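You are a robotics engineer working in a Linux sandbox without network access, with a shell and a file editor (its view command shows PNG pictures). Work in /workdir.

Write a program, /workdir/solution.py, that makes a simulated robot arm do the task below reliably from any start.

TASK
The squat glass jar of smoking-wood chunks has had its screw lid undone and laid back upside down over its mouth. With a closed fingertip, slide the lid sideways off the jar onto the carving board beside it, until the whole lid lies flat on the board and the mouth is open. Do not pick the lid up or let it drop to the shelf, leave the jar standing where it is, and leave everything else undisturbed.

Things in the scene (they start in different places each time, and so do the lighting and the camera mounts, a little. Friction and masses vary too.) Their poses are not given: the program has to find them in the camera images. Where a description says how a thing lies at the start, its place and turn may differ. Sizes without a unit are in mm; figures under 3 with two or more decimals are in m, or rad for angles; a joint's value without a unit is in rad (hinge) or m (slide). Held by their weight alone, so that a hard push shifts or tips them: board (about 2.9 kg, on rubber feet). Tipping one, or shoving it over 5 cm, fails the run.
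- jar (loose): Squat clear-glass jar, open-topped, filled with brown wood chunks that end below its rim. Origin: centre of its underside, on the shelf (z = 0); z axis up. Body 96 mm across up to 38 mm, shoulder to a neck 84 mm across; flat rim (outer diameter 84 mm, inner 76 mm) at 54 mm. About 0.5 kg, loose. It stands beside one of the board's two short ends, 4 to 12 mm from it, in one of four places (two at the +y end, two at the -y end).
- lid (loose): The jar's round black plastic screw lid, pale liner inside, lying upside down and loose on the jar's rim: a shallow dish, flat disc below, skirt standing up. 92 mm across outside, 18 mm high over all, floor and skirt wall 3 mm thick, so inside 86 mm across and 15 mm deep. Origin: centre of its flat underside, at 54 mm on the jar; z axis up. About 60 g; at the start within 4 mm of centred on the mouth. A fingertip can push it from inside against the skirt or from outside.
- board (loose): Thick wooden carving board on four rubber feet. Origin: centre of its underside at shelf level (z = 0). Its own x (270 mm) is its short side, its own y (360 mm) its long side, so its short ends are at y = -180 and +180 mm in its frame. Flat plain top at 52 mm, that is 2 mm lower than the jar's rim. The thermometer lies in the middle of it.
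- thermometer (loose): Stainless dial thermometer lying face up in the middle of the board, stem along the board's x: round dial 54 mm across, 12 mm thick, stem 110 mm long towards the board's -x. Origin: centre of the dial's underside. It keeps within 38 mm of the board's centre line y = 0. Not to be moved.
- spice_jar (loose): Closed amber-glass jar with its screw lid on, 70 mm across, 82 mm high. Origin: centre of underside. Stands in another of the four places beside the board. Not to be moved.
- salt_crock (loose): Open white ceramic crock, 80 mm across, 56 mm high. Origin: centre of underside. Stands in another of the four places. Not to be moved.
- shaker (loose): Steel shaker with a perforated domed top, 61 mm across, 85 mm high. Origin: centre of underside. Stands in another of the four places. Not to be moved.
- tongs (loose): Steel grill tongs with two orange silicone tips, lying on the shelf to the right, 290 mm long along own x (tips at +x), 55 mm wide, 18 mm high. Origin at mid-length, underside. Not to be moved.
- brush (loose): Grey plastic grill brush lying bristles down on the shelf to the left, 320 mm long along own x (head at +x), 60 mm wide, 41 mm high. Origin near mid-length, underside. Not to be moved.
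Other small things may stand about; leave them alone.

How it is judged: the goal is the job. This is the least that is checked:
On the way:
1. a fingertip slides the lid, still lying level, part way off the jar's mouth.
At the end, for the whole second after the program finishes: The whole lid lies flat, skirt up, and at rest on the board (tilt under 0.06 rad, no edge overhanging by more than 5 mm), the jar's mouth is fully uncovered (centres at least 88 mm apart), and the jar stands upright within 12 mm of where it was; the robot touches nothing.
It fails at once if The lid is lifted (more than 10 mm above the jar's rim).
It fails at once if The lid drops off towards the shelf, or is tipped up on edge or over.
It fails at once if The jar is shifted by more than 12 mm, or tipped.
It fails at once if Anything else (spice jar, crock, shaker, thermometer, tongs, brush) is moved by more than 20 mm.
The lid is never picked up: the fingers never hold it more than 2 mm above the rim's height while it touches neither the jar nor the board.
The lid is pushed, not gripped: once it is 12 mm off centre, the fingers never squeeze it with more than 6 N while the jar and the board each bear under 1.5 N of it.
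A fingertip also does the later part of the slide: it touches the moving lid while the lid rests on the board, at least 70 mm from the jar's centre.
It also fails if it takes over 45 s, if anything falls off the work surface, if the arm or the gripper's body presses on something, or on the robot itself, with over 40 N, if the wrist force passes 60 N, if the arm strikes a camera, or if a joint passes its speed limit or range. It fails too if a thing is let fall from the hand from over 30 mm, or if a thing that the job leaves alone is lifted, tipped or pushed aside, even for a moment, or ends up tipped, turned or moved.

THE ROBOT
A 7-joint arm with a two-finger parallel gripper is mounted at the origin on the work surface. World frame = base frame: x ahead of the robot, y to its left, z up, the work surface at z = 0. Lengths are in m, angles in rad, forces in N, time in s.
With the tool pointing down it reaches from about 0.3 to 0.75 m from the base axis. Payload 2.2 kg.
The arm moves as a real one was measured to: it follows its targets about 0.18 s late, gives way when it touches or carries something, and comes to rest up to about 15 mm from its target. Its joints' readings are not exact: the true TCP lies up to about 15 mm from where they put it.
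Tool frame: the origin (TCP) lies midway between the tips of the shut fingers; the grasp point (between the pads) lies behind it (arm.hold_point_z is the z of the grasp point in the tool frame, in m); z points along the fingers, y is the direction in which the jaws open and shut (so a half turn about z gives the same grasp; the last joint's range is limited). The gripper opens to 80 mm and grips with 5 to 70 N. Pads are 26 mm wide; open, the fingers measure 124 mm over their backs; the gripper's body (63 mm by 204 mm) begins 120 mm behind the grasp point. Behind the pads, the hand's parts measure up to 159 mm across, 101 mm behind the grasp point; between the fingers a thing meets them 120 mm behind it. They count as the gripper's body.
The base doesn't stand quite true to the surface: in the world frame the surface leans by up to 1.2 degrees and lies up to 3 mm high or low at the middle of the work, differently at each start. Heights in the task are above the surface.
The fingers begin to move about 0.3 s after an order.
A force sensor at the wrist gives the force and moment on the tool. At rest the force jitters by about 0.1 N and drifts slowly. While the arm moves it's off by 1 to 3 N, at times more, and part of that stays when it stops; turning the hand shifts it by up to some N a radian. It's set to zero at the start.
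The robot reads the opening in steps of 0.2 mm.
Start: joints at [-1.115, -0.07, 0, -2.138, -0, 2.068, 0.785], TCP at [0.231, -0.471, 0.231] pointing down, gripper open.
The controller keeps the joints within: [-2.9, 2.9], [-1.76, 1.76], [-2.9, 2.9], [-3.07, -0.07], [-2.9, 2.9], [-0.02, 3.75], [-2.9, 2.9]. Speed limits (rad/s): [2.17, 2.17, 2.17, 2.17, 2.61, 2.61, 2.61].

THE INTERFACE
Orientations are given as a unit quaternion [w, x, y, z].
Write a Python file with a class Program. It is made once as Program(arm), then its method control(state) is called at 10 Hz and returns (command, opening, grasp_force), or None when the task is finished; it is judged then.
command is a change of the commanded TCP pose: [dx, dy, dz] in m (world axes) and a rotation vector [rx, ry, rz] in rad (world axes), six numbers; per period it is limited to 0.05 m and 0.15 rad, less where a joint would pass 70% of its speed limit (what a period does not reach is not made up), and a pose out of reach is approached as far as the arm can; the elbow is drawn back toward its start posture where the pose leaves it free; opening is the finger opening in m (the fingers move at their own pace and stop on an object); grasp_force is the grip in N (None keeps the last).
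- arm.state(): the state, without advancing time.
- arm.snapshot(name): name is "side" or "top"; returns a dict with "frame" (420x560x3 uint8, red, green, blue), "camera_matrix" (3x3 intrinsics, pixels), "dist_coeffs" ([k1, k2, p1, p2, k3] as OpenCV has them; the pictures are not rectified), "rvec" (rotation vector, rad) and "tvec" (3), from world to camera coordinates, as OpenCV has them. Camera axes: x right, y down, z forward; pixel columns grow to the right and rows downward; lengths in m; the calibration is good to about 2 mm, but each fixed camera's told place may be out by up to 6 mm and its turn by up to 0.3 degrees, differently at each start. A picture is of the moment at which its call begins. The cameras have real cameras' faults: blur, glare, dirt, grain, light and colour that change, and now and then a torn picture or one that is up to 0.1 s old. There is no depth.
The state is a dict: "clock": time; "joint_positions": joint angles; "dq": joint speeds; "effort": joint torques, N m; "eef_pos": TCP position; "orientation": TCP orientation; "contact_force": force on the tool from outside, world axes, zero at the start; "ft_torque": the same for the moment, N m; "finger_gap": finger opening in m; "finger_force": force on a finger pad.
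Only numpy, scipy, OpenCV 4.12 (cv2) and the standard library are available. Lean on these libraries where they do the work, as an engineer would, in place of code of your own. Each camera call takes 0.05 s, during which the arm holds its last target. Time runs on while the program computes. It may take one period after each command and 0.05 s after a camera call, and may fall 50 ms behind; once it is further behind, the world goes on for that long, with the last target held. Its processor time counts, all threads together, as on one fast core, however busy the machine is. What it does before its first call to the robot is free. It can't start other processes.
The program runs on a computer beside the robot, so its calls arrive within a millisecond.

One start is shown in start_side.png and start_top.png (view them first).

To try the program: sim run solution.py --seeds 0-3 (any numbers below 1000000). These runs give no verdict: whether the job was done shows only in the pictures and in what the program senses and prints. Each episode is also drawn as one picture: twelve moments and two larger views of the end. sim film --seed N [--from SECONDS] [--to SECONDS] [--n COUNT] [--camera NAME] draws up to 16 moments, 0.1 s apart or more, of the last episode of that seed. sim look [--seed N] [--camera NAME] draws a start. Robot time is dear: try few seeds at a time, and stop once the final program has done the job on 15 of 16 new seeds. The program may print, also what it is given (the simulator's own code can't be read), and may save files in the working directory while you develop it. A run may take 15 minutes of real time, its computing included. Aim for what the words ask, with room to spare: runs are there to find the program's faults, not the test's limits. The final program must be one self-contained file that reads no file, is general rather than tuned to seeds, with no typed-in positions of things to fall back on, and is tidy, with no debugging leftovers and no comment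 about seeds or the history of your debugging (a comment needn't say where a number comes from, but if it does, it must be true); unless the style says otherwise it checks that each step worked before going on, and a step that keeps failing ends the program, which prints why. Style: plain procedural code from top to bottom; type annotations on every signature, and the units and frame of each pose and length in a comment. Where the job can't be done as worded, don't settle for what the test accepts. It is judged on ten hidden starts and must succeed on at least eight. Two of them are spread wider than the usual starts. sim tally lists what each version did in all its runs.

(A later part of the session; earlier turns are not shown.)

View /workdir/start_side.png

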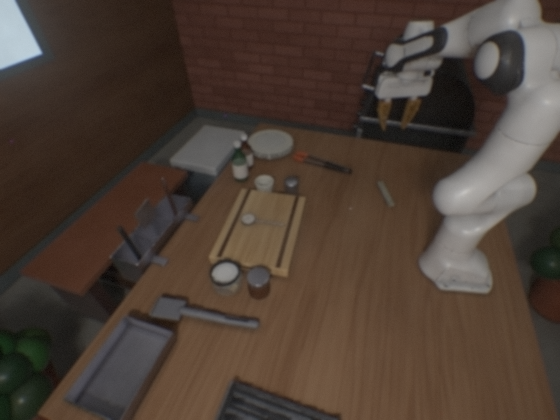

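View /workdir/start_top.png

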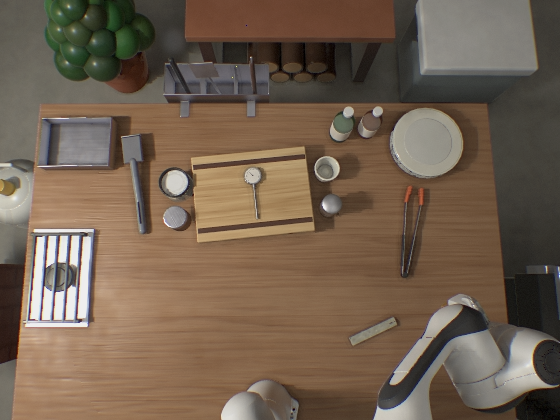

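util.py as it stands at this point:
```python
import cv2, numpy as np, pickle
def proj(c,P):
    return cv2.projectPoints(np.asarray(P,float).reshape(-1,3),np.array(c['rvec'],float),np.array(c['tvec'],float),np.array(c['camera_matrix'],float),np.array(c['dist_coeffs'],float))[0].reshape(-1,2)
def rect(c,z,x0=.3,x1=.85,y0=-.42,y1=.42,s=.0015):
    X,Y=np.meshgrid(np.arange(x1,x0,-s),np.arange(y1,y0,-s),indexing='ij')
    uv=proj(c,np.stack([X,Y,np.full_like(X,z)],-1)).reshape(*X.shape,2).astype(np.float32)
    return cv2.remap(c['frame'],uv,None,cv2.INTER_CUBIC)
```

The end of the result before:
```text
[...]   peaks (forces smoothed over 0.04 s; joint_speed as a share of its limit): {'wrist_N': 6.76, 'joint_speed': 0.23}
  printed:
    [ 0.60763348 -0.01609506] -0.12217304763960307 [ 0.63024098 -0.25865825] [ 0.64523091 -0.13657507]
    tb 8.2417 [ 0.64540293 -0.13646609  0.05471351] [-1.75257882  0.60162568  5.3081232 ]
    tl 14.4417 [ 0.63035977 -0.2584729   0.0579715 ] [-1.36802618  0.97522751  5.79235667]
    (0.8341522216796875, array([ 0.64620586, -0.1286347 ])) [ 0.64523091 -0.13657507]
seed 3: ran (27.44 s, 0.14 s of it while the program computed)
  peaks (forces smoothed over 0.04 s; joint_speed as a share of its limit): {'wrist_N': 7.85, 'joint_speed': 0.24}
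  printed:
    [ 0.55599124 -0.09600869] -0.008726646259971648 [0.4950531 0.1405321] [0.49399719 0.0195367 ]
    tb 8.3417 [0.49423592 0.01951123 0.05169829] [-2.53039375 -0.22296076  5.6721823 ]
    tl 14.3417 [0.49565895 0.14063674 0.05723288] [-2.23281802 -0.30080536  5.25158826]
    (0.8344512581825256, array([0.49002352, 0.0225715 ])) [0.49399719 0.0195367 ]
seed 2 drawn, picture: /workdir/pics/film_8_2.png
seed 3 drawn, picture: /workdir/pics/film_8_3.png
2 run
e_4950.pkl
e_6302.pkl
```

View /workdir/pics/film_8_2.png

```bash
cd /workdir; python3 -c "import matplotlib; print(matplotlib.__version__)"; cat > show.py <<'E'
import pickle,sys,numpy as np
np.set_printoptions(suppress=True,linewidth=200,precision=1)
L,SH,_=pickle.load(open(sys.argv[1],'rb'))
for l in L[::int(sys.argv[2])]: print('%5.1f %-8s'%(l['clock'],l['tag']),l['eef_pos']*1e3,(l['ref']-l['eef_pos'])*1e3,(l['sent']-l['eef_pos'])*1e3,l['contact_force'],np.degrees(l['rerr']))
E
python3 show.py logs/e_6302.pkl 1 | sed -n 25,225p
python3 -c "
from util import *
rows=[]
for f in ('6302','4950'):
    L,SH,(c,yaw,lid,goal)=pickle.load(open(f'logs/e_{f}.pkl','rb'))
    t=[]
    for tag,st,side,top in SH[1:-1]:
        u,v=proj(side,[*(lid+goal)/2,.09])[0].astype(int)
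        im=cv2.resize(side['frame'][v-45:v+45,u-36:u+36],None,fx=5,fy=5,interpolation=cv2.INTER_CUBIC)
        p=(proj(side,st['eef_pos'])[0]-[u-36,v-45]+.5)*5
        cv2.circle(im,tuple(p.astype(int)),2,(0,0,255),-1)
        t.append(im)
    rows.append(cv2.hconcat([t[i] for i in (0,2,4,6,8)]))
cv2.imwrite('z.png',cv2.vconcat(rows)[...,::-1])"
```

View /workdir/z.png

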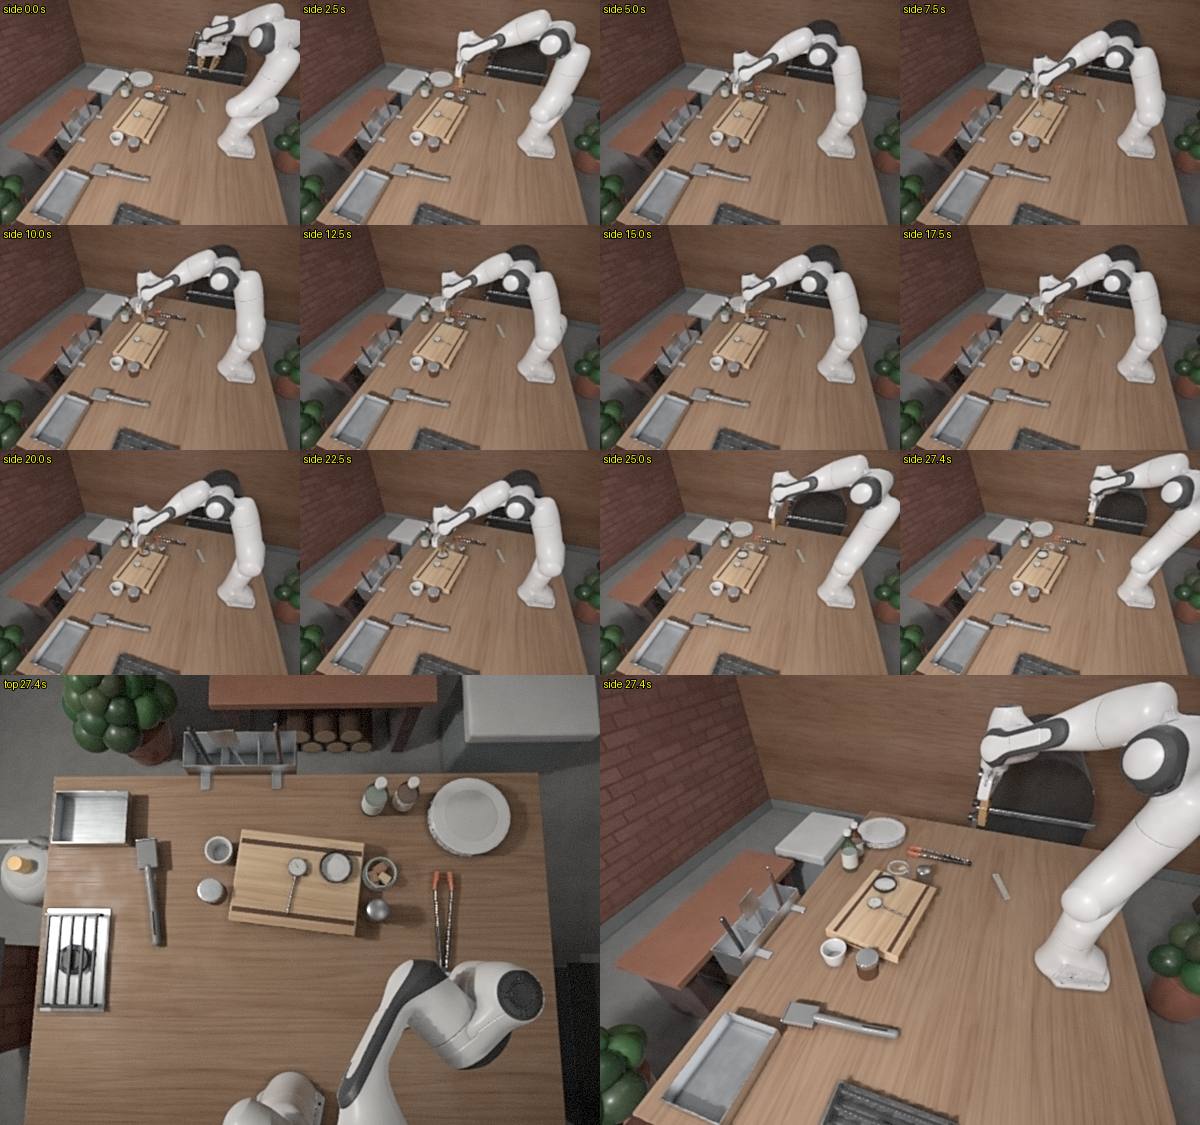

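```text
  2.6 go       [ 544.1 -203.5  186.3] [50.4 25.8 -8.7] [50.4 25.8 -8.7] [-0.1 -0.1 -0.5] [-0.4  0.6 -1. ]
  2.7 go       [ 560.6 -191.1  183.6] [46.4 23.6 -7.9] [46.4 23.6 -7.9] [ 0.4  0.9 -0.8] [-0.4  0.7 -1. ]
  2.8 go       [ 576.2 -179.5  180.9] [41.8 20.9 -6.9] [41.8 20.9 -6.9] [ 0.2  0.1 -1. ] [-0.4  0.9 -1. ]
  2.9 go       [ 590.1 -168.3  178.5] [37.3 17.3 -5.9] [37.3 17.3 -5.9] [-0.   0.4 -0.4] [-0.5  1.  -1. ]
  3.0 go       [ 602.5 -157.9  176.5] [32.5 13.  -5. ] [32.5 13.  -5. ] [ 0.5 -0.1  0.2] [-0.6  1.  -1. ]
  3.1 go       [ 613.3 -148.8  174.8] [27.3  8.4 -4.1] [27.3  8.4 -4.1] [ 0.3 -0.  -0.1] [-0.7  1.  -1. ]
  3.2 go       [ 622.3 -141.6  173.4] [21.7  4.1 -3.2] [21.7  4.1 -3.2] [ 0.5 -0.2 -0.3] [-0.8  0.9 -1. ]
  3.3 go       [ 629.6 -136.3  172.1] [15.6 -0.3 -2.1] [15.6 -0.3 -2.1] [1.  0.1 0.3] [-0.8  0.9 -0.9]
  3.4 down     [ 635.  -132.8  171.1] [10.2 -3.8 -3.5] [10.2 -3.8 -3.5] [0.1 0.4 0.1] [-0.9  0.8 -0.9]
  3.5 down     [ 638.5 -131.2  170.3] [ 6.7 -5.3 -9.1] [ 6.7 -5.3 -9.1] [0.6 0.4 0.1] [-0.8  0.8 -0.8]
  3.6 down     [ 640.1 -131.4  169.2] [  5.1  -5.2 -17.5] [  5.1  -5.2 -17.5] [0.2 0.  0.6] [-0.7  0.7 -0.8]
  3.7 down     [ 639.5 -132.2  166.3] [  5.7  -4.3 -26.2] [  5.7  -4.3 -26.2] [ 0.  -0.   0.4] [-0.6  0.5 -0.8]
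  3.8 down     [ 638.3 -132.9  161. ] [  6.9  -3.6 -33.5] [  6.9  -3.6 -33.5] [-0.5  0.4  0.9] [-0.6  0.  -0.7]
  3.9 down     [ 638.9 -133.5  152.9] [  6.3  -3.  -38. ] [  6.3  -3.  -38. ] [0.5 0.6 0.5] [-0.6 -0.2 -0.7]
  4.0 down     [ 640.9 -134.   142.1] [  4.4  -2.6 -38.7] [  4.4  -2.6 -38.7] [ 1.  -0.2  0. ] [-0.7 -0.2 -0.7]
  4.1 down     [ 642.8 -134.2  129.3] [  2.4  -2.3 -35.5] [  2.4  -2.3 -35.5] [-0.4 -0.   0.1] [-0.7 -0.3 -0.6]
  4.2 down     [ 643.9 -134.4  116. ] [  1.3  -2.2 -28.6] [  1.3  -2.2 -28.6] [ 0.1 -0.1 -0.2] [-0.8 -0.3 -0.6]
  4.3 down     [ 644.4 -134.4  103.8] [  0.8  -2.2 -18.8] [  0.8  -2.2 -18.8] [ 0.4  0.2 -0.3] [-0.8 -0.4 -0.6]
  4.4 down_s   [ 644.6 -134.5   94.3] [ 0.6 -2.  -9.3] [ 0.6 -2.  -9.3] [ 0.1  0.3 -0.7] [-0.8 -0.4 -0.6]
  4.5 down_s   [ 644.8 -134.8   88.6] [ 0.4 -1.8 -3.6] [ 0.4 -1.8 -3.6] [-0.3 -0.1 -0.3] [-0.7 -0.5 -0.6]
  4.6 down_s   [ 645.  -135.2   86.6] [ 0.2 -1.3 -1.6] [ 0.2 -1.3 -1.6] [ 0.2  0.1 -0.2] [-0.6 -0.5 -0.6]
  4.7 down_s   [ 645.2 -135.7   86.5] [ 0.  -0.9 -1.5] [ 0.  -1.1 -1.9] [ 0.2  0.1 -0.2] [-0.4 -0.5 -0.6]
  4.8 down_s   [ 645.3 -136.    86.4] [-0.  -0.5 -1.4] [-0.  -0.9 -2.1] [ 0.3  0.4 -0. ] [-0.3 -0.5 -0.6]
  4.9 down_s   [ 645.3 -136.5   86.2] [-0.  -0.1 -1.2] [-0.  -0.5 -2.3] [0.2 0.  0.1] [-0.2 -0.5 -0.6]
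  5.0 down_s   [ 645.2 -137.1   86.1] [ 0.   0.5 -1.1] [ 0.   0.3 -2.4] [-0.2  0.2 -0.4] [-0.1 -0.5 -0.6]
  5.1 down_s   [ 645.1 -137.6   86. ] [ 0.1  1.1 -1. ] [ 0.1  1.1 -2.5] [ 0. -0.  0.] [ 0.1 -0.5 -0.6]
  5.2 down_s   [ 645.1 -138.1   85.9] [ 0.1  1.5 -0.9] [ 0.2  1.9 -2.7] [-0.1  0.1 -0.1] [ 0.2 -0.5 -0.6]
  5.3 down_s   [ 645.1 -138.3   85.8] [ 0.1  1.7 -0.8] [ 0.2  2.5 -2.8] [-0.2  0.1  0. ] [ 0.3 -0.5 -0.7]
  5.4 tb       [ 645.1 -138.4   85.7] [ 0.1  1.8 -2.2] [ 0.2  3.  -4.2] [-0.2  0.4  0.2] [ 0.4 -0.6 -0.7]
  5.5 tb       [ 645.2 -138.3   85.6] [ 0.   1.7 -3.6] [ 0.1  3.3 -5.6] [-0.5  0.2  0. ] [ 0.5 -0.6 -0.7]
  5.6 tb       [ 645.3 -138.1   85.5] [-0.1  1.5 -5. ] [-0.   3.4 -7. ] [-0.1  0.4  0.2] [ 0.5 -0.6 -0.7]
  5.7 tb       [ 645.3 -137.8   85. ] [-0.   1.2 -6. ] [ 0.   3.3 -8. ] [0.1 0.1 0.3] [ 0.6 -0.6 -0.7]
  5.8 tb       [ 645.1 -137.4   84.1] [ 0.2  0.8 -6.6] [ 0.3  3.1 -8.6] [-0.1  0.1  0.4] [ 0.6 -0.6 -0.7]
  5.9 tb       [ 644.9 -137.1   82.8] [ 0.4  0.5 -6.8] [ 0.5  2.8 -8.8] [-0.3  0.3  0.1] [ 0.6 -0.6 -0.7]
  6.0 tb       [ 644.8 -136.8   81.2] [ 0.5  0.2 -6.7] [ 0.7  2.6 -8.7] [ 0.   0.5 -0.1] [ 0.6 -0.6 -0.7]
  6.1 tb       [ 644.8 -136.7   79.6] [ 0.5  0.1 -6.6] [ 0.8  2.5 -8.6] [-0.1  0.1 -0.1] [ 0.6 -0.6 -0.6]
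  6.2 tb       [ 644.8 -136.6   78. ] [ 0.4 -0.  -6.5] [ 0.9  2.4 -8.5] [ 0.1 -0.1 -0.1] [ 0.6 -0.6 -0.6]
  6.3 tb       [ 644.9 -136.5   76.5] [ 0.4 -0.1 -6.5] [ 0.9  2.3 -8.4] [ 0.2  0.1 -0.2] [ 0.6 -0.6 -0.5]
  6.4 tb       [ 645.  -136.5   75. ] [ 0.3 -0.1 -6.5] [ 0.8  2.3 -8.4] [-0.   0.2  0.1] [ 0.6 -0.6 -0.5]
  6.5 tb       [ 645.1 -136.5   73.5] [ 0.2 -0.1 -6.5] [ 0.8  2.3 -8.4] [ 0.3 -0.1 -0. ] [ 0.6 -0.6 -0.5]
  6.6 tb       [ 645.2 -136.5   72. ] [ 0.1 -0.1 -6.5] [ 0.7  2.2 -8.4] [-0.3  0.2 -0.1] [ 0.6 -0.6 -0.4]
  6.7 tb       [ 645.2 -136.5   70.5] [ 0.  -0.1 -6.5] [ 0.6  2.2 -8.5] [ 0.5  0.2 -0.2] [ 0.6 -0.6 -0.4]
  6.8 tb       [ 645.3 -136.5   69. ] [-0.  -0.1 -6.5] [ 0.6  2.2 -8.4] [0.3 0.2 0.1] [ 0.6 -0.6 -0.4]
  6.9 tb       [ 645.3 -136.5   67.5] [-0.1 -0.1 -6.5] [ 0.5  2.1 -8.4] [0.1 0.4 0.1] [ 0.6 -0.6 -0.3]
  7.0 tb       [ 645.3 -136.5   66. ] [-0.1 -0.1 -6.5] [ 0.5  2.1 -8.4] [-0.1  0.1  0. ] [ 0.6 -0.6 -0.3]
  7.1 tb       [ 645.3 -136.5   64.5] [-0.1 -0.1 -6.5] [ 0.5  2.1 -8.4] [0.5 0.3 0.2] [ 0.6 -0.6 -0.3]
  7.2 tb       [ 645.3 -136.5   63. ] [-0.1 -0.1 -6.5] [ 0.5  2.1 -8.4] [-0.2 -0.   0.2] [ 0.6 -0.6 -0.2]
  7.3 tb       [ 645.3 -136.5   61.5] [-0.1 -0.1 -6.5] [ 0.4  2.1 -8.4] [-0.6  0.4 -0.2] [ 0.6 -0.6 -0.2]
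  7.4 tb       [ 645.3 -136.5   60. ] [-0.1 -0.1 -6.5] [ 0.4  2.  -8.4] [-0.   0.   0.1] [ 0.6 -0.6 -0.2]
  7.5 tb       [ 645.3 -136.5   58.5] [-0.1 -0.1 -6.5] [ 0.4  2.  -8.4] [-0.1  0.1 -0.1] [ 0.6 -0.6 -0.2]
  7.6 tb       [ 645.3 -136.5   57. ] [-0.1 -0.1 -6.5] [ 0.4  2.  -8.4] [ 0.1  0.1 -0. ] [ 0.6 -0.6 -0.1]
  7.7 tb       [ 645.3 -136.5   55.5] [-0.1 -0.1 -6.5] [ 0.4  2.  -8.4] [ 0.   0.1 -0.2] [ 0.6 -0.6 -0.1]
  7.8 tb       [ 645.4 -136.5   54.9] [-0.2 -0.1 -7.4] [ 0.3  1.9 -9.4] [-1.5  0.2  3. ] [ 0.6 -0.6 -0.1]
  7.9 tb       [ 645.4 -136.5   54.9] [-0.2 -0.1 -8.9] [  0.2   1.9 -10.9] [-1.   0.3  3.3] [ 0.6 -0.6 -0. ]
  8.0 tb       [ 645.4 -136.5   54.9] [ -0.2  -0.1 -10.4] [  0.2   1.9 -12.3] [-1.1  0.5  3.8] [ 0.6 -0.6 -0. ]
  8.1 tb       [ 645.4 -136.5   54.8] [ -0.2  -0.1 -11.8] [  0.2   1.9 -13.8] [-1.4  0.5  4.5] [ 0.6 -0.6  0. ]
  8.3 up       [ 645.4 -136.5   54.6] [-0.2 -0.1 -9.8] [  0.2   1.9 -11.7] [-2.   0.6  6. ] [ 0.6 -0.6  0. ]
  8.4 up       [ 645.4 -136.5   54.6] [-0.2 -0.1 -4.7] [ 0.2  1.9 -6.6] [-1.8  0.4  6.1] [ 0.6 -0.6  0.1]
  8.5 up       [ 645.4 -136.5   54.6] [-0.2 -0.1  2.8] [0.2 1.9 0.9] [-1.9  0.6  6.2] [ 0.6 -0.6  0.1]
  8.6 up       [ 645.5 -136.5   54.9] [-0.3 -0.1 11.7] [0.1 1.9 9.8] [-1.8  0.1  4.2] [ 0.6 -0.5  0.1]
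  8.7 up       [ 645.7 -136.5   55.3] [-0.4 -0.1 21.2] [-0.1  1.9 19.2] [-0.3  0.2  0.3] [ 0.6 -0.5  0.1]
  8.8 up       [ 646.4 -136.7   57. ] [-1.1  0.1 29.4] [-0.8  2.1 27.5] [-0.2  0.  -0.3] [ 0.7 -0.4  0.1]
  8.9 up       [ 648.  -137.1   62.1] [-2.7  0.5 33.4] [-2.4  2.5 31.5] [ 0.   0.3 -1. ] [ 0.8 -0.   0.2]
  9.0 up       [ 648.4 -137.4   70.6] [-3.2  0.8 32.4] [-2.8  2.8 30.5] [ 0.   0.  -0.3] [0.8 0.2 0.2]
  9.1 up       [ 647.9 -137.4   81. ] [-2.7  0.8 27.2] [-2.4  2.8 25.2] [ 0.4 -0.7 -0.4] [0.9 0.3 0.2]
  9.2 up       [ 647.2 -137.3   91.1] [-1.9  0.7 18.9] [-1.6  2.7 16.9] [ 0.4  0.5 -0.4] [0.9 0.3 0.3]
  9.3 over     [ 646.4 -137.1   99.2] [-1.5 -1.9 10.8] [-1.1  0.1  8.8] [0.4 0.5 0.8] [0.9 0.4 0.3]
  9.4 over     [ 645.8 -137.   104.2] [-1.7 -8.6  5.8] [-1.4 -6.6  3.8] [0.3 0.1 0.6] [1.  0.4 0.3]
  9.5 over     [ 645.4 -137.7  105.9] [ -2.5 -17.9   4.1] [ -2.1 -15.9   2.2] [-0.   0.2 -0. ] [1.  0.4 0.4]
  9.6 over     [ 644.5 -140.9  105.8] [ -3.1 -27.3   4.2] [ -2.8 -25.3   2.2] [0.7 0.2 0.2] [1.1 0.3 0.6]
  9.7 over     [ 643.  -147.3  105.8] [ -3.4 -35.2   4.2] [ -3.  -33.2   2.3] [ 0.7  0.6 -0.6] [1.3 0.2 0.8]
  9.8 over     [ 640.8 -157.   106.1] [ -3.1 -40.6   3.9] [ -2.8 -38.7   2. ] [ 0.2  0.6 -0.3] [1.4 0.2 0.9]
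  9.9 over     [ 638.1 -169.9  107. ] [ -2.2 -42.8   3. ] [ -1.9 -40.9   1. ] [ 0.1  0.1 -0.6] [1.5 0.2 1. ]
 10.0 over     [ 634.9 -185.   108.5] [ -0.7 -42.    1.5] [ -0.4 -40.   -0.5] [-0.1  0.8  0.4] [1.5 0.1 1.1]
 10.1 over     [ 631.8 -200.7  109.9] [  0.8 -38.8   0.1] [  1.1 -36.9  -1.8] [-0.1  0.3 -0.3] [1.5 0.1 1.2]
 10.2 over     [ 629.1 -215.9  110.5] [  2.2 -33.7  -0.5] [  2.6 -31.7  -2.5] [-0.5 -0.8  0.1] [1.5 0.1 1.2]
 10.3 over     [ 627.  -229.7  110.5] [  3.5 -26.6  -0.5] [  3.9 -24.6  -2.5] [-0.1  0.   0.2] [1.5 0.1 1.2]
 10.4 over     [ 625.4 -241.3  110.2] [  4.8 -17.4  -0.2] [  5.2 -15.4  -2.2] [ 0.1 -0.2 -0.2] [1.5 0.1 1.2]
 10.5 over2    [ 624.4 -250.   109.8] [ 5.8 -8.7 -4.1] [ 6.2 -6.7 -6. ] [ 0.  -0.3 -0.4] [1.5 0.  1.2]
 10.6 over2    [ 624.1 -255.2  109.4] [  6.1  -3.4 -13. ] [  6.4  -1.4 -15. ] [ 0.3 -0.2 -0.2] [1.5 0.  1.2]
 10.7 over2    [ 624.1 -256.9  107.9] [  6.1  -1.7 -20.9] [  6.5   0.3 -22.9] [ 0.3 -0.1  0.3] [ 1.4 -0.   1.1]
 10.8 over2    [ 622.8 -256.5  103.6] [  7.4  -2.2 -20.8] [  7.8  -0.2 -22.8] [-0.3 -0.6  0.3] [ 1.3 -0.4  1.1]
 10.9 over2_s  [ 621.6 -256.    96.4] [  8.6  -2.6 -13.6] [  8.9  -0.6 -15.6] [-0.2 -0.3  0.2] [ 1.2 -0.7  1. ]
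 11.0 over2_s  [ 621.5 -256.    88.4] [ 8.7 -2.7 -5.7] [ 9.  -0.7 -7.7] [ 0.   0.2 -0.4] [ 1.1 -0.9  1. ]
 11.1 over2_s  [ 621.5 -256.    82.8] [ 8.7 -2.7 -0.1] [ 9.  -0.7 -2. ] [-0.2  0.3 -1. ] [ 1.1 -1.   1. ]
 11.2 over2_s  [ 621.6 -256.    80.8] [ 8.7 -2.6  2. ] [11.2 -1.3  0.5] [-0.1  0.1 -0.2] [ 1.1 -1.1  1. ]
 11.3 over2_s  [ 621.9 -256.1   81. ] [ 8.3 -2.5  1.7] [12.9 -1.8  0.6] [-0.3  0.1 -0.2] [ 1.1 -1.   1. ]
 11.4 over2_s  [ 623.  -256.5   82.1] [ 7.3 -2.1  0.7] [13.7 -1.9 -0.2] [-0.2 -0.  -0.2] [ 1.1 -0.9  1. ]
 11.5 over2_s  [ 624.7 -257.2   83.6] [ 5.5 -1.4 -0.8] [13.3 -1.6 -1.9] [-0. -0. -0.] [ 1.2 -0.7  1. ]
 11.6 over2_s  [ 626.8 -258.    84.7] [ 3.4 -0.6 -2. ] [12.1 -1.  -3.5] [-0.1  0.3 -0.2] [ 1.3 -0.5  1. ]
 11.7 over2_s  [ 628.8 -258.8   84.9] [ 1.5  0.1 -2.2] [10.5 -0.2 -4.3] [0.1 0.3 0.3] [ 1.3 -0.4  1. ]
 11.8 over2_s  [ 630.3 -259.2   84.4] [-0.1  0.5 -1.7] [ 8.9  0.3 -4.2] [ 0.3  0.  -0. ] [ 1.4 -0.3  1. ]
 11.9 tl       [ 631.3 -259.3   83.4] [-1.   0.6 -2.2] [ 7.8  0.6 -4.8] [ 0.2 -0.1  0.2] [ 1.4 -0.3  1. ]
 12.0 tl       [ 631.7 -259.2   82.5] [-1.5  0.6 -2.8] [ 7.   0.6 -5.4] [ 0.2 -0.1 -0. ] [ 1.3 -0.3  0.9]
 12.1 tl       [ 631.7 -259.    81.6] [-1.4  0.4 -3.4] [ 6.8  0.5 -5.9] [ 0.1  0.3 -0.4] [ 1.3 -0.4  0.9]
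 12.2 tl       [ 631.4 -258.8   80.5] [-1.1  0.1 -3.8] [ 6.9  0.3 -6.3] [ 0.3  0.1 -0.3] [ 1.3 -0.5  0.9]
 12.3 tl       [ 631.  -258.5   79.3] [-0.7 -0.1 -4.1] [ 7.1 -0.  -6.6] [ 0.3 -0.  -0. ] [ 1.2 -0.6  0.9]
 12.4 tl       [ 630.5 -258.3   78. ] [-0.3 -0.3 -4.3] [ 7.5 -0.3 -6.8] [ 0.3  0.  -0.1] [ 1.2 -0.7  0.9]
 12.5 tl       [ 630.  -258.1   76.6] [ 0.2 -0.5 -4.4] [ 8.  -0.6 -6.9] [ 0.   0.  -0.1] [ 1.2 -0.8  0.9]
 12.6 tl       [ 629.6 -257.9   75.2] [ 0.7 -0.7 -4.5] [ 8.6 -0.9 -7. ] [-0.3 -0.2  0.3] [ 1.1 -0.9  0.9]
 12.7 tl       [ 629.3 -257.8   73.8] [ 1.  -0.8 -4.6] [ 9.1 -1.2 -7.2] [0.1 0.2 0.1] [ 1.1 -1.   0.9]
 12.8 tl       [ 629.3 -257.8   72.4] [ 1.  -0.9 -4.7] [ 9.3 -1.4 -7.3] [0.  0.4 0.2] [ 1.1 -1.   0.9]
 12.9 tl       [ 629.4 -257.8   70.9] [ 0.9 -0.8 -4.7] [ 9.4 -1.5 -7.3] [-0.  -0.   0.1] [ 1.1 -1.   0.9]
 13.0 tl       [ 629.5 -257.9   69.4] [ 0.8 -0.8 -4.7] [ 9.5 -1.6 -7.3] [ 0.1  0.3 -0.2] [ 1.1 -1.   0.9]
 13.1 tl       [ 629.6 -257.9   67.9] [ 0.7 -0.7 -4.7] [ 9.5 -1.7 -7.2] [0.  0.1 0.1] [ 1.1 -1.   0.9]
 13.2 tl       [ 629.7 -258.    66.3] [ 0.6 -0.7 -4.6] [ 9.5 -1.9 -7.2] [-0.2  0.1 -0.2] [ 1.1 -1.   0.9]
 13.3 tl       [ 629.7 -258.    64.8] [ 0.5 -0.7 -4.6] [ 9.5 -1.9 -7.2] [ 0.1  0.  -0.2] [ 1.1 -1.   0.9]
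 13.4 tl       [ 629.8 -258.    63.3] [ 0.4 -0.6 -4.6] [ 9.5 -2.  -7.2] [-0.1  0.  -0.2] [ 1.1 -1.   0.9]
 13.5 tl       [ 629.9 -258.1   61.9] [ 0.3 -0.5 -4.6] [ 9.5 -2.  -7.2] [-0.4  0.3 -0. ] [ 1.1 -1.   0.9]
 13.6 tl       [ 630.  -258.2   60.4] [ 0.3 -0.4 -4.7] [ 9.5 -2.  -7.2] [ 0.4  0.2 -0. ] [ 1.1 -1.   0.9]
 13.7 tl       [ 630.  -258.3   58.9] [ 0.2 -0.3 -4.7] [ 9.5 -2.  -7.2] [ 0.1 -0.1 -0.5] [ 1.1 -1.   0.9]
 13.8 tl       [ 630.2 -258.4   58.4] [ 0.  -0.2 -5.6] [ 9.3 -2.  -8.2] [-0.4  0.2  2.2] [ 1.1 -1.   0.9]
 13.9 tl       [ 630.3 -258.5   58.4] [-0.1 -0.2 -7.2] [ 9.2 -2.  -9.7] [-0.2  0.4  1.8] [ 1.1 -1.   0.9]
 14.0 tl       [ 630.3 -258.5   58.3] [-0.1 -0.2 -8.6] [  9.2  -2.  -11.1] [-0.5  0.6  2.5] [ 1.1 -1.   0.9]
 14.1 tl       [ 630.3 -258.5   58.2] [ -0.1  -0.2 -10. ] [  9.1  -2.  -12.5] [-0.7  0.7  3.7] [ 1.1 -1.   0.9]
 14.2 tl       [ 630.3 -258.5   58.1] [ -0.1  -0.2 -11.4] [  9.1  -2.1 -14. ] [-1.   0.8  4.1] [ 1.  -1.   0.9]
 14.3 tl       [ 630.4 -258.5   58. ] [ -0.1  -0.2 -12.8] [  9.1  -2.1 -15.4] [-1.2  1.   4.7] [ 1.  -1.   0.9]
 14.5 lift     [ 630.4 -258.5   57.9] [ -0.1  -0.2 -10.6] [  9.1  -2.1 -13.2] [-1.9  1.1  6.3] [ 1.  -1.   0.9]
 14.6 lift     [ 630.4 -258.5   57.9] [-0.1 -0.2 -5.7] [ 9.1 -2.1 -8.3] [-1.7  1.2  6.3] [ 1.  -1.   0.9]
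 14.7 lift     [ 630.4 -258.5   58. ] [-0.2 -0.2  0.1] [ 9.  -2.1 -2.5] [-1.8  1.2  6. ] [ 1.  -0.9  0.9]
 14.8 lift     [ 630.7 -258.6   58.3] [-0.5 -0.   4.6] [ 8.7 -1.9  2.1] [-1.   0.5  2.7] [ 1.  -0.9  0.9]
 14.9 lift     [ 631.1 -258.8   58.7] [-0.9  0.2  6.3] [ 8.3 -1.7  3.7] [-0.3  0.2  0.2] [ 1.1 -0.9  0.9]
 15.0 lift_s   [ 631.9 -259.2   59.5] [-1.7  0.6  5.5] [ 7.5 -1.4  3. ] [-0.3  0.2 -0. ] [ 1.1 -0.8  0.9]
 15.1 lift_s   [ 633.3 -259.8   60.8] [-3.   1.1  4.2] [ 6.2 -0.8  1.7] [0.  0.2 0.2] [ 1.1 -0.6  0.9]
 15.2 lift_s   [ 634.2 -260.1   61.7] [-4.   1.5  3.3] [ 5.2 -0.4  0.7] [-0.1  0.2  0.1] [ 1.2 -0.5  0.9]
 15.3 lift_s   [ 634.5 -260.3   62. ] [-4.3  1.6  3. ] [3.8 0.1 1.2] [ 0.1  0.3 -0.1] [ 1.2 -0.5  0.9]
 15.4 lift_s   [ 634.6 -260.3   62. ] [-4.3  1.6  3. ] [2.7 0.5 1.9] [ 0.2  0.4 -0. ] [ 1.2 -0.4  0.9]
 15.5 lift_s   [ 634.6 -260.3   62. ] [-4.3  1.6  3. ] [1.6 0.9 2.7] [-0.   0.3 -0.1] [ 1.2 -0.4  0.9]
 15.6 lift_s   [ 634.6 -260.3   62. ] [-4.3  1.6  3. ] [0.6 1.3 3.4] [-0.   0.3  0.2] [ 1.2 -0.4  0.9]
 15.7 lift_s   [ 634.5 -260.3   62. ] [-4.3  1.7  3. ] [-0.5  1.8  4.1] [ 0.1  0.4 -0. ] [ 1.2 -0.4  0.9]
 15.8 lift_s   [ 634.5 -260.3   62. ] [-4.3  1.7  3. ] [-1.6  2.2  4.9] [-0.   0.3  0. ] [ 1.2 -0.4  0.9]
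 15.9 lift_s   [ 634.6 -260.4   62.2] [-4.4  1.8  2.7] [-2.7  2.7  5.3] [0.1 0.5 0. ] [ 1.2 -0.4  1. ]
 16.1 drag     [ 635.2 -260.7   63.8] [-4.5  5.8  1.2] [-3.8  7.2  4. ] [-0.2  0.3 -0. ] [ 1.2 -0.3  1. ]
 16.2 drag     [ 635.5 -260.7   64.6] [-4.3  9.6  0.4] [-4.7 11.4  3.3] [ 0.3 -0.3 -0.1] [ 1.2 -0.2  1. ]
 16.3 drag     [ 636.1 -259.7   65.1] [-4.5 12.4 -0.1] [-5.9 15.1  2.8] [-0.  -0.3  0.1] [ 1.2 -0.2  0.9]
 16.4 drag     [ 637.  -257.1   65.4] [-4.9 13.6 -0.4] [-7.6 17.5  2.4] [ 0.3  0.2 -0.2] [ 1.1 -0.1  0.7]
 16.5 drag     [ 637.1 -253.2   65.3] [-4.6 13.5 -0.4] [-8.3 18.6  2.3] [ 0.  -0.4  0.1] [ 0.9 -0.1  0.5]
 16.6 drag     [ 636.4 -248.7   65.2] [-3.3 12.8 -0.3] [-7.9 19.   2.4] [ 0.1 -0.3 -0.4] [ 0.7 -0.2  0.2]
 16.7 drag     [ 635.2 -243.8   65.2] [-1.7 11.8 -0.3] [-6.9 18.8  2.3] [-0.4 -0.4  0.1] [ 0.6 -0.4 -0.1]
 16.8 drag     [ 634.1 -238.7   65.4] [-0.1 10.4 -0.5] [-5.5 18.   2.1] [-0.2 -0.  -0.2] [ 0.5 -0.5 -0.5]
 17.0 drag     [ 633.1 -229.2   65.8] [ 1.3  4.8 -0.9] [-4.  11.8  1.4] [-0.1  0.1 -0.1] [ 0.4 -0.6 -1. ]
 17.1 drag     [ 633.  -226.1   65.9] [ 1.9  5.4 -1. ] [-3.2 12.   1.1] [-0.1  0.4 -0.3] [ 0.3 -0.6 -1. ]
 17.2 drag     [ 632.9 -224.1   65.9] [ 2.4  7.2 -1. ] [-2.3 13.7  1. ] [-0.1 -0.  -0.1] [ 0.3 -0.6 -1. ]
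 17.3 drag     [ 633.2 -221.9   65.7] [ 2.7  8.8 -0.8] [-1.8 15.5  1. ] [-0.2  0.2  0.3] [ 0.3 -0.6 -1. ]
 17.4 drag     [ 633.8 -218.9   65.7] [ 2.5  9.6 -0.8] [-1.6 16.8  0.8] [-0.2 -0.4 -0.5] [ 0.3 -0.6 -1. ]
 17.5 drag     [ 634.6 -215.1   65.7] [ 2.1  9.6 -0.8] [-1.7 17.1  0.7] [-0.  -0.   0.4] [ 0.3 -0.6 -1. ]
 17.6 drag     [ 635.6 -210.7   65.6] [ 1.7  8.9 -0.7] [-2.1 16.7  0.6] [-0.3 -0.3  0.3] [ 0.3 -0.6 -1. ]
 17.7 drag     [ 636.5 -206.    65.3] [ 1.2  8.1 -0.5] [-2.4 16.   0.8] [-0.  -0.5 -0.2] [ 0.2 -0.6 -1. ]
 17.9 drag     [ 637.9 -197.2   64.6] [0.3 3.1 0.3] [-3.5 10.1  1.6] [-0.  -0.1 -0.1] [ 0.2 -0.6 -1. ]
 18.0 drag     [ 638.3 -194.4   64.5] [0.3 4.1 0.3] [-3.6 10.4  1.7] [-0.1 -0.4  0.3] [ 0.2 -0.6 -1. ]
 18.1 drag     [ 638.5 -192.9   64.7] [0.6 6.3 0.2] [-3.3 12.4  1.6] [0.1 0.  0.1] [ 0.2 -0.6 -1. ]
 18.2 drag     [ 638.6 -190.9   64.7] [1.  8.2 0.2] [-3.  14.4  1.6] [0.5 0.1 0.4] [ 0.2 -0.6 -1. ]
 18.3 drag     [ 638.9 -188.1   64.7] [1.1 9.2 0.2] [-2.8 15.6  1.7] [ 0.4 -0.3 -0. ] [ 0.2 -0.6 -1. ]
 18.4 drag     [ 639.4 -184.4   64.7] [1.1 9.2 0.2] [-2.8 16.   1.7] [-0.1 -0.   0.5] [ 0.2 -0.6 -1. ]
 18.5 drag     [ 640.1 -180.1   64.7] [0.9 8.7 0.1] [-3.  15.8  1.6] [ 0.   0.1 -0.4] [ 0.1 -0.6 -1. ]
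 18.6 drag     [ 640.7 -175.6   64.8] [0.8 8.1 0. ] [-3.2 15.2  1.6] [0.1 0.  0.3] [ 0.1 -0.6 -1. ]
 18.8 drag     [ 641.7 -167.2   64.8] [ 0.2  3.5 -0. ] [-3.9  9.8  1.5] [ 0.5  0.2 -0. ] [ 0.1 -0.5 -1. ]
 18.9 drag     [ 642.  -164.5   64.9] [ 0.3  4.5 -0.1] [-3.9 10.2  1.4] [0.1 0.4 0. ] [ 0.1 -0.5 -1. ]
 19.0 drag     [ 642.1 -162.8   64.9] [ 0.7  6.6 -0.1] [-3.5 12.1  1.4] [-0.1 -0.3 -0. ] [ 0.1 -0.5 -1. ]
 19.1 drag     [ 642.3 -160.8   64.9] [ 1.   8.4 -0.1] [-3.2 14.1  1.4] [ 0.  -0.4  0. ] [ 0.1 -0.5 -0.9]
 19.2 drag     [ 642.6 -157.9   64.9] [ 1.1  9.4 -0.1] [-3.1 15.4  1.4] [-0.2 -0.7  0.5] [ 0.1 -0.5 -0.9]
 19.3 drag     [ 643.1 -154.2   64.9] [ 1.1  9.4 -0.1] [-3.1 15.8  1.3] [-0.1 -0.5  0.2] [ 0.1 -0.5 -0.9]
 19.4 drag     [ 643.7 -149.9   65. ] [ 0.9  8.9 -0.2] [-3.2 15.6  1.2] [ 0.2 -0.1 -0.2] [ 0.1 -0.5 -0.9]
 19.5 drag     [ 644.4 -145.4   65. ] [ 0.8  8.2 -0.2] [-3.4 15.   1.2] [-0.1  0.1  0.1] [ 0.1 -0.5 -0.9]
 19.7 drag     [ 645.4 -137.    65. ] [ 0.2  3.6 -0.2] [-4.1  9.6  1.1] [-0.1  0.1  0.2] [ 0.  -0.5 -0.9]
 19.8 drag     [ 645.7 -134.2   65. ] [ 0.4  4.6 -0.3] [-4.1 10.   1. ] [-0.1 -0.3  0.4] [ 0.  -0.5 -0.9]
 19.9 drag     [ 645.8 -132.5   65. ] [ 0.7  6.7 -0.3] [-3.8 12.   0.9] [0.2 0.2 0.1] [ 0.1 -0.5 -0.9]
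 20.0 drag     [ 646.  -130.6   65. ] [ 1.   8.6 -0.3] [-3.5 14.   0.9] [-0.2 -0.3  0.2] [ 0.1 -0.5 -0.9]
 20.1 drag     [ 646.4 -127.7   65. ] [ 1.1  9.5 -0.3] [-3.3 15.3  0.8] [ 0.1 -0.2  0.5] [ 0.  -0.5 -0.9]
 20.2 drag     [ 646.9 -123.9   65. ] [ 1.1  9.5 -0.3] [-3.3 15.7  0.8] [ 0.1 -0.3  0.2] [ 0.  -0.5 -0.9]
 20.3 drag     [ 647.5 -119.6   65. ] [ 1.   9.  -0.3] [-3.4 15.4  0.8] [ 0.2 -0.7  0.3] [ 0.  -0.5 -0.9]
 20.4 drag     [ 648.  -115.    64.9] [ 0.9  8.2 -0.2] [-3.6 14.8  0.8] [ 0.1 -0.1  0.8] [ 0.  -0.5 -0.9]
 20.6 hold     [ 649.  -106.5   64.7] [-0.1 -0.3 -0. ] [-4.7  5.5  0.9] [-0.   0.3  0.4] [ 0.  -0.5 -0.9]
 20.7 hold     [ 649.3 -103.7   64.7] [-0.4 -3.1  0. ] [-5.   2.1  1. ] [-0.2  0.2  0.6] [ 0.  -0.5 -0.9]
 20.8 hold_s   [ 649.3 -103.1   64.7] [-0.4 -3.7  0. ] [-5.1  0.7  1. ] [-0.1 -0.3  0.3] [ 0.  -0.5 -0.9]
 20.9 hold_s   [ 649.3 -103.1   64.7] [-0.4 -3.7  0. ] [-5.2 -0.   1.1] [-0.2 -0.3  0.2] [ 0.  -0.5 -0.9]
 21.0 hold_s   [ 649.3 -103.1   64.6] [-0.4 -3.7  0.1] [-5.3 -0.8  1.1] [-0.  -0.   0.1] [ 0.  -0.5 -0.9]
 21.1 hold_s   [ 649.3 -103.1   64.6] [-0.4 -3.7  0.1] [-5.4 -1.7  1.1] [0.  0.1 0. ] [ 0.  -0.5 -0.9]
 21.2 hold_s   [ 649.3 -103.2   64.6] [-0.4 -3.6  0.1] [-5.5 -2.5  1.1] [-0.1  0.3  0.1] [ 0.  -0.5 -0.9]
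 21.4 back     [ 648.9 -104.1   64.4] [-0.3 -4.8  0.3] [-5.4 -4.2  1.4] [ 0.1  0.1 -0.4] [ 0.  -0.5 -0.8]
 21.5 back     [ 648.7 -104.6   64.3] [-0.6 -9.2  0.4] [-5.7 -9.   1.6] [ 0.1  0.4 -0.1] [ 0.1 -0.5 -0.8]
 21.6 back     [ 648.5 -105.7   64.3] [ -1.2 -14.    0.5] [ -6.2 -14.5   1.7] [-0.   0.4 -0. ] [ 0.1 -0.6 -0.7]
 21.7 back     [ 648.  -108.5   64.2] [ -1.3 -16.1   0.5] [ -6.3 -17.7   1.9] [-0.   0.7  0.1] [ 0.2 -0.6 -0.5]
 21.8 back     [ 647.2 -113.5   64.2] [ -0.7 -13.1   0.5] [ -5.7 -15.9   2. ] [ 0.5 -0.2 -0.4] [ 0.3 -0.6 -0.1]
 21.9 back_s   [ 646.  -119.8   64.2] [ 0.4 -6.8  0.5] [ -4.4 -10.5   2.1] [ 0.1 -0.6  0.2] [ 0.3 -0.6  0.4]
 22.0 back_s   [ 644.9 -125.5   64.2] [ 1.5 -1.1  0.5] [-3.  -5.1  2.2] [-0.2 -0.3 -0.1] [ 0.4 -0.6  0.9]
 22.1 back_s   [ 644.3 -128.9   64.2] [2.2 2.2 0.5] [-1.9 -1.3  2.3] [-0.3 -0.1  0.4] [ 0.4 -0.6  1.1]
 22.2 up       [ 644.1 -129.7   64.2] [2.4 3.1 2.9] [-1.8 -0.4  4.6] [0.1 0.2 0.1] [ 0.4 -0.6  1.2]
 22.3 up       [ 644.1 -129.7   64.2] [2.4 3.1 9.4] [-1.8 -0.4 11.1] [0.1 0.2 0. ] [ 0.4 -0.6  1.2]
 22.4 up       [ 644.3 -129.8   64.8] [ 2.1  3.1 18.7] [-2.  -0.4 20.4] [-0.4 -0.3 -0.4] [ 0.4 -0.6  1.2]
 22.5 up       [ 645.3 -130.    67.4] [ 1.1  3.4 28.4] [-3.  -0.2 30.2] [-0.  -0.2 -0.7] [ 0.4 -0.3  1.2]
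 22.6 up       [ 647.  -130.4   73.3] [-0.6  3.7 36.6] [-4.7  0.2 38.4] [ 0.5  0.  -0. ] [0.5 0.1 1.2]
 22.7 up       [ 647.2 -130.5   82.6] [-0.7  3.8 42.1] [-4.8  0.3 43.8] [ 0.  -0.2 -0.4] [0.6 0.2 1.2]
 22.8 up       [ 646.1 -130.4   95.2] [ 0.4  3.7 44.3] [-3.8  0.2 46.1] [ 0.   0.4 -0.8] [0.6 0.3 1.2]
 22.9 up       [ 645.  -130.3  110.2] [ 1.5  3.7 43.4] [-2.6  0.1 45.1] [-0.  -0.  -0.9] [0.6 0.3 1.2]
 23.0 up       [ 644.2 -130.3  126.3] [ 2.2  3.7 39.7] [-1.9  0.1 41.5] [-0.6  0.1 -0.7] [0.7 0.4 1.2]
 23.1 up       [ 643.7 -130.4  141.9] [ 2.8  3.7 33.9] [-1.4  0.2 35.7] [-0.2 -0.3  1. ] [0.7 0.4 1.2]
 23.2 up       [ 643.2 -130.4  156. ] [ 3.2  3.8 26.3] [-0.9  0.2 28.1] [ 0.1 -0.3 -0. ] [0.7 0.4 1.3]
 23.3 up       [ 642.9 -130.4  167.9] [ 3.6  3.8 16.8] [-0.5  0.3 18.6] [0.2 0.1 0.5] [0.7 0.4 1.3]
 23.4 away     [ 642.6 -130.5  176.9] [2.1 2.6 8.2] [-2.  -0.9 10. ] [ 0.  -0.1  0.8] [0.8 0.4 1.3]
 23.5 away     [ 642.5 -130.5  182.2] [-2.8 -0.9  3.9] [-6.9 -4.4  5.7] [0.2 0.3 0.6] [0.8 0.4 1.3]
Traceback (most recent call last):
  File "<string>", line 1, in <module>
    import matplotlib; print(matplotlib.__version__)
    ^^^^^^^^^^^^^^^^^
ModuleNotFoundError: No module named 'matplotlib'
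```

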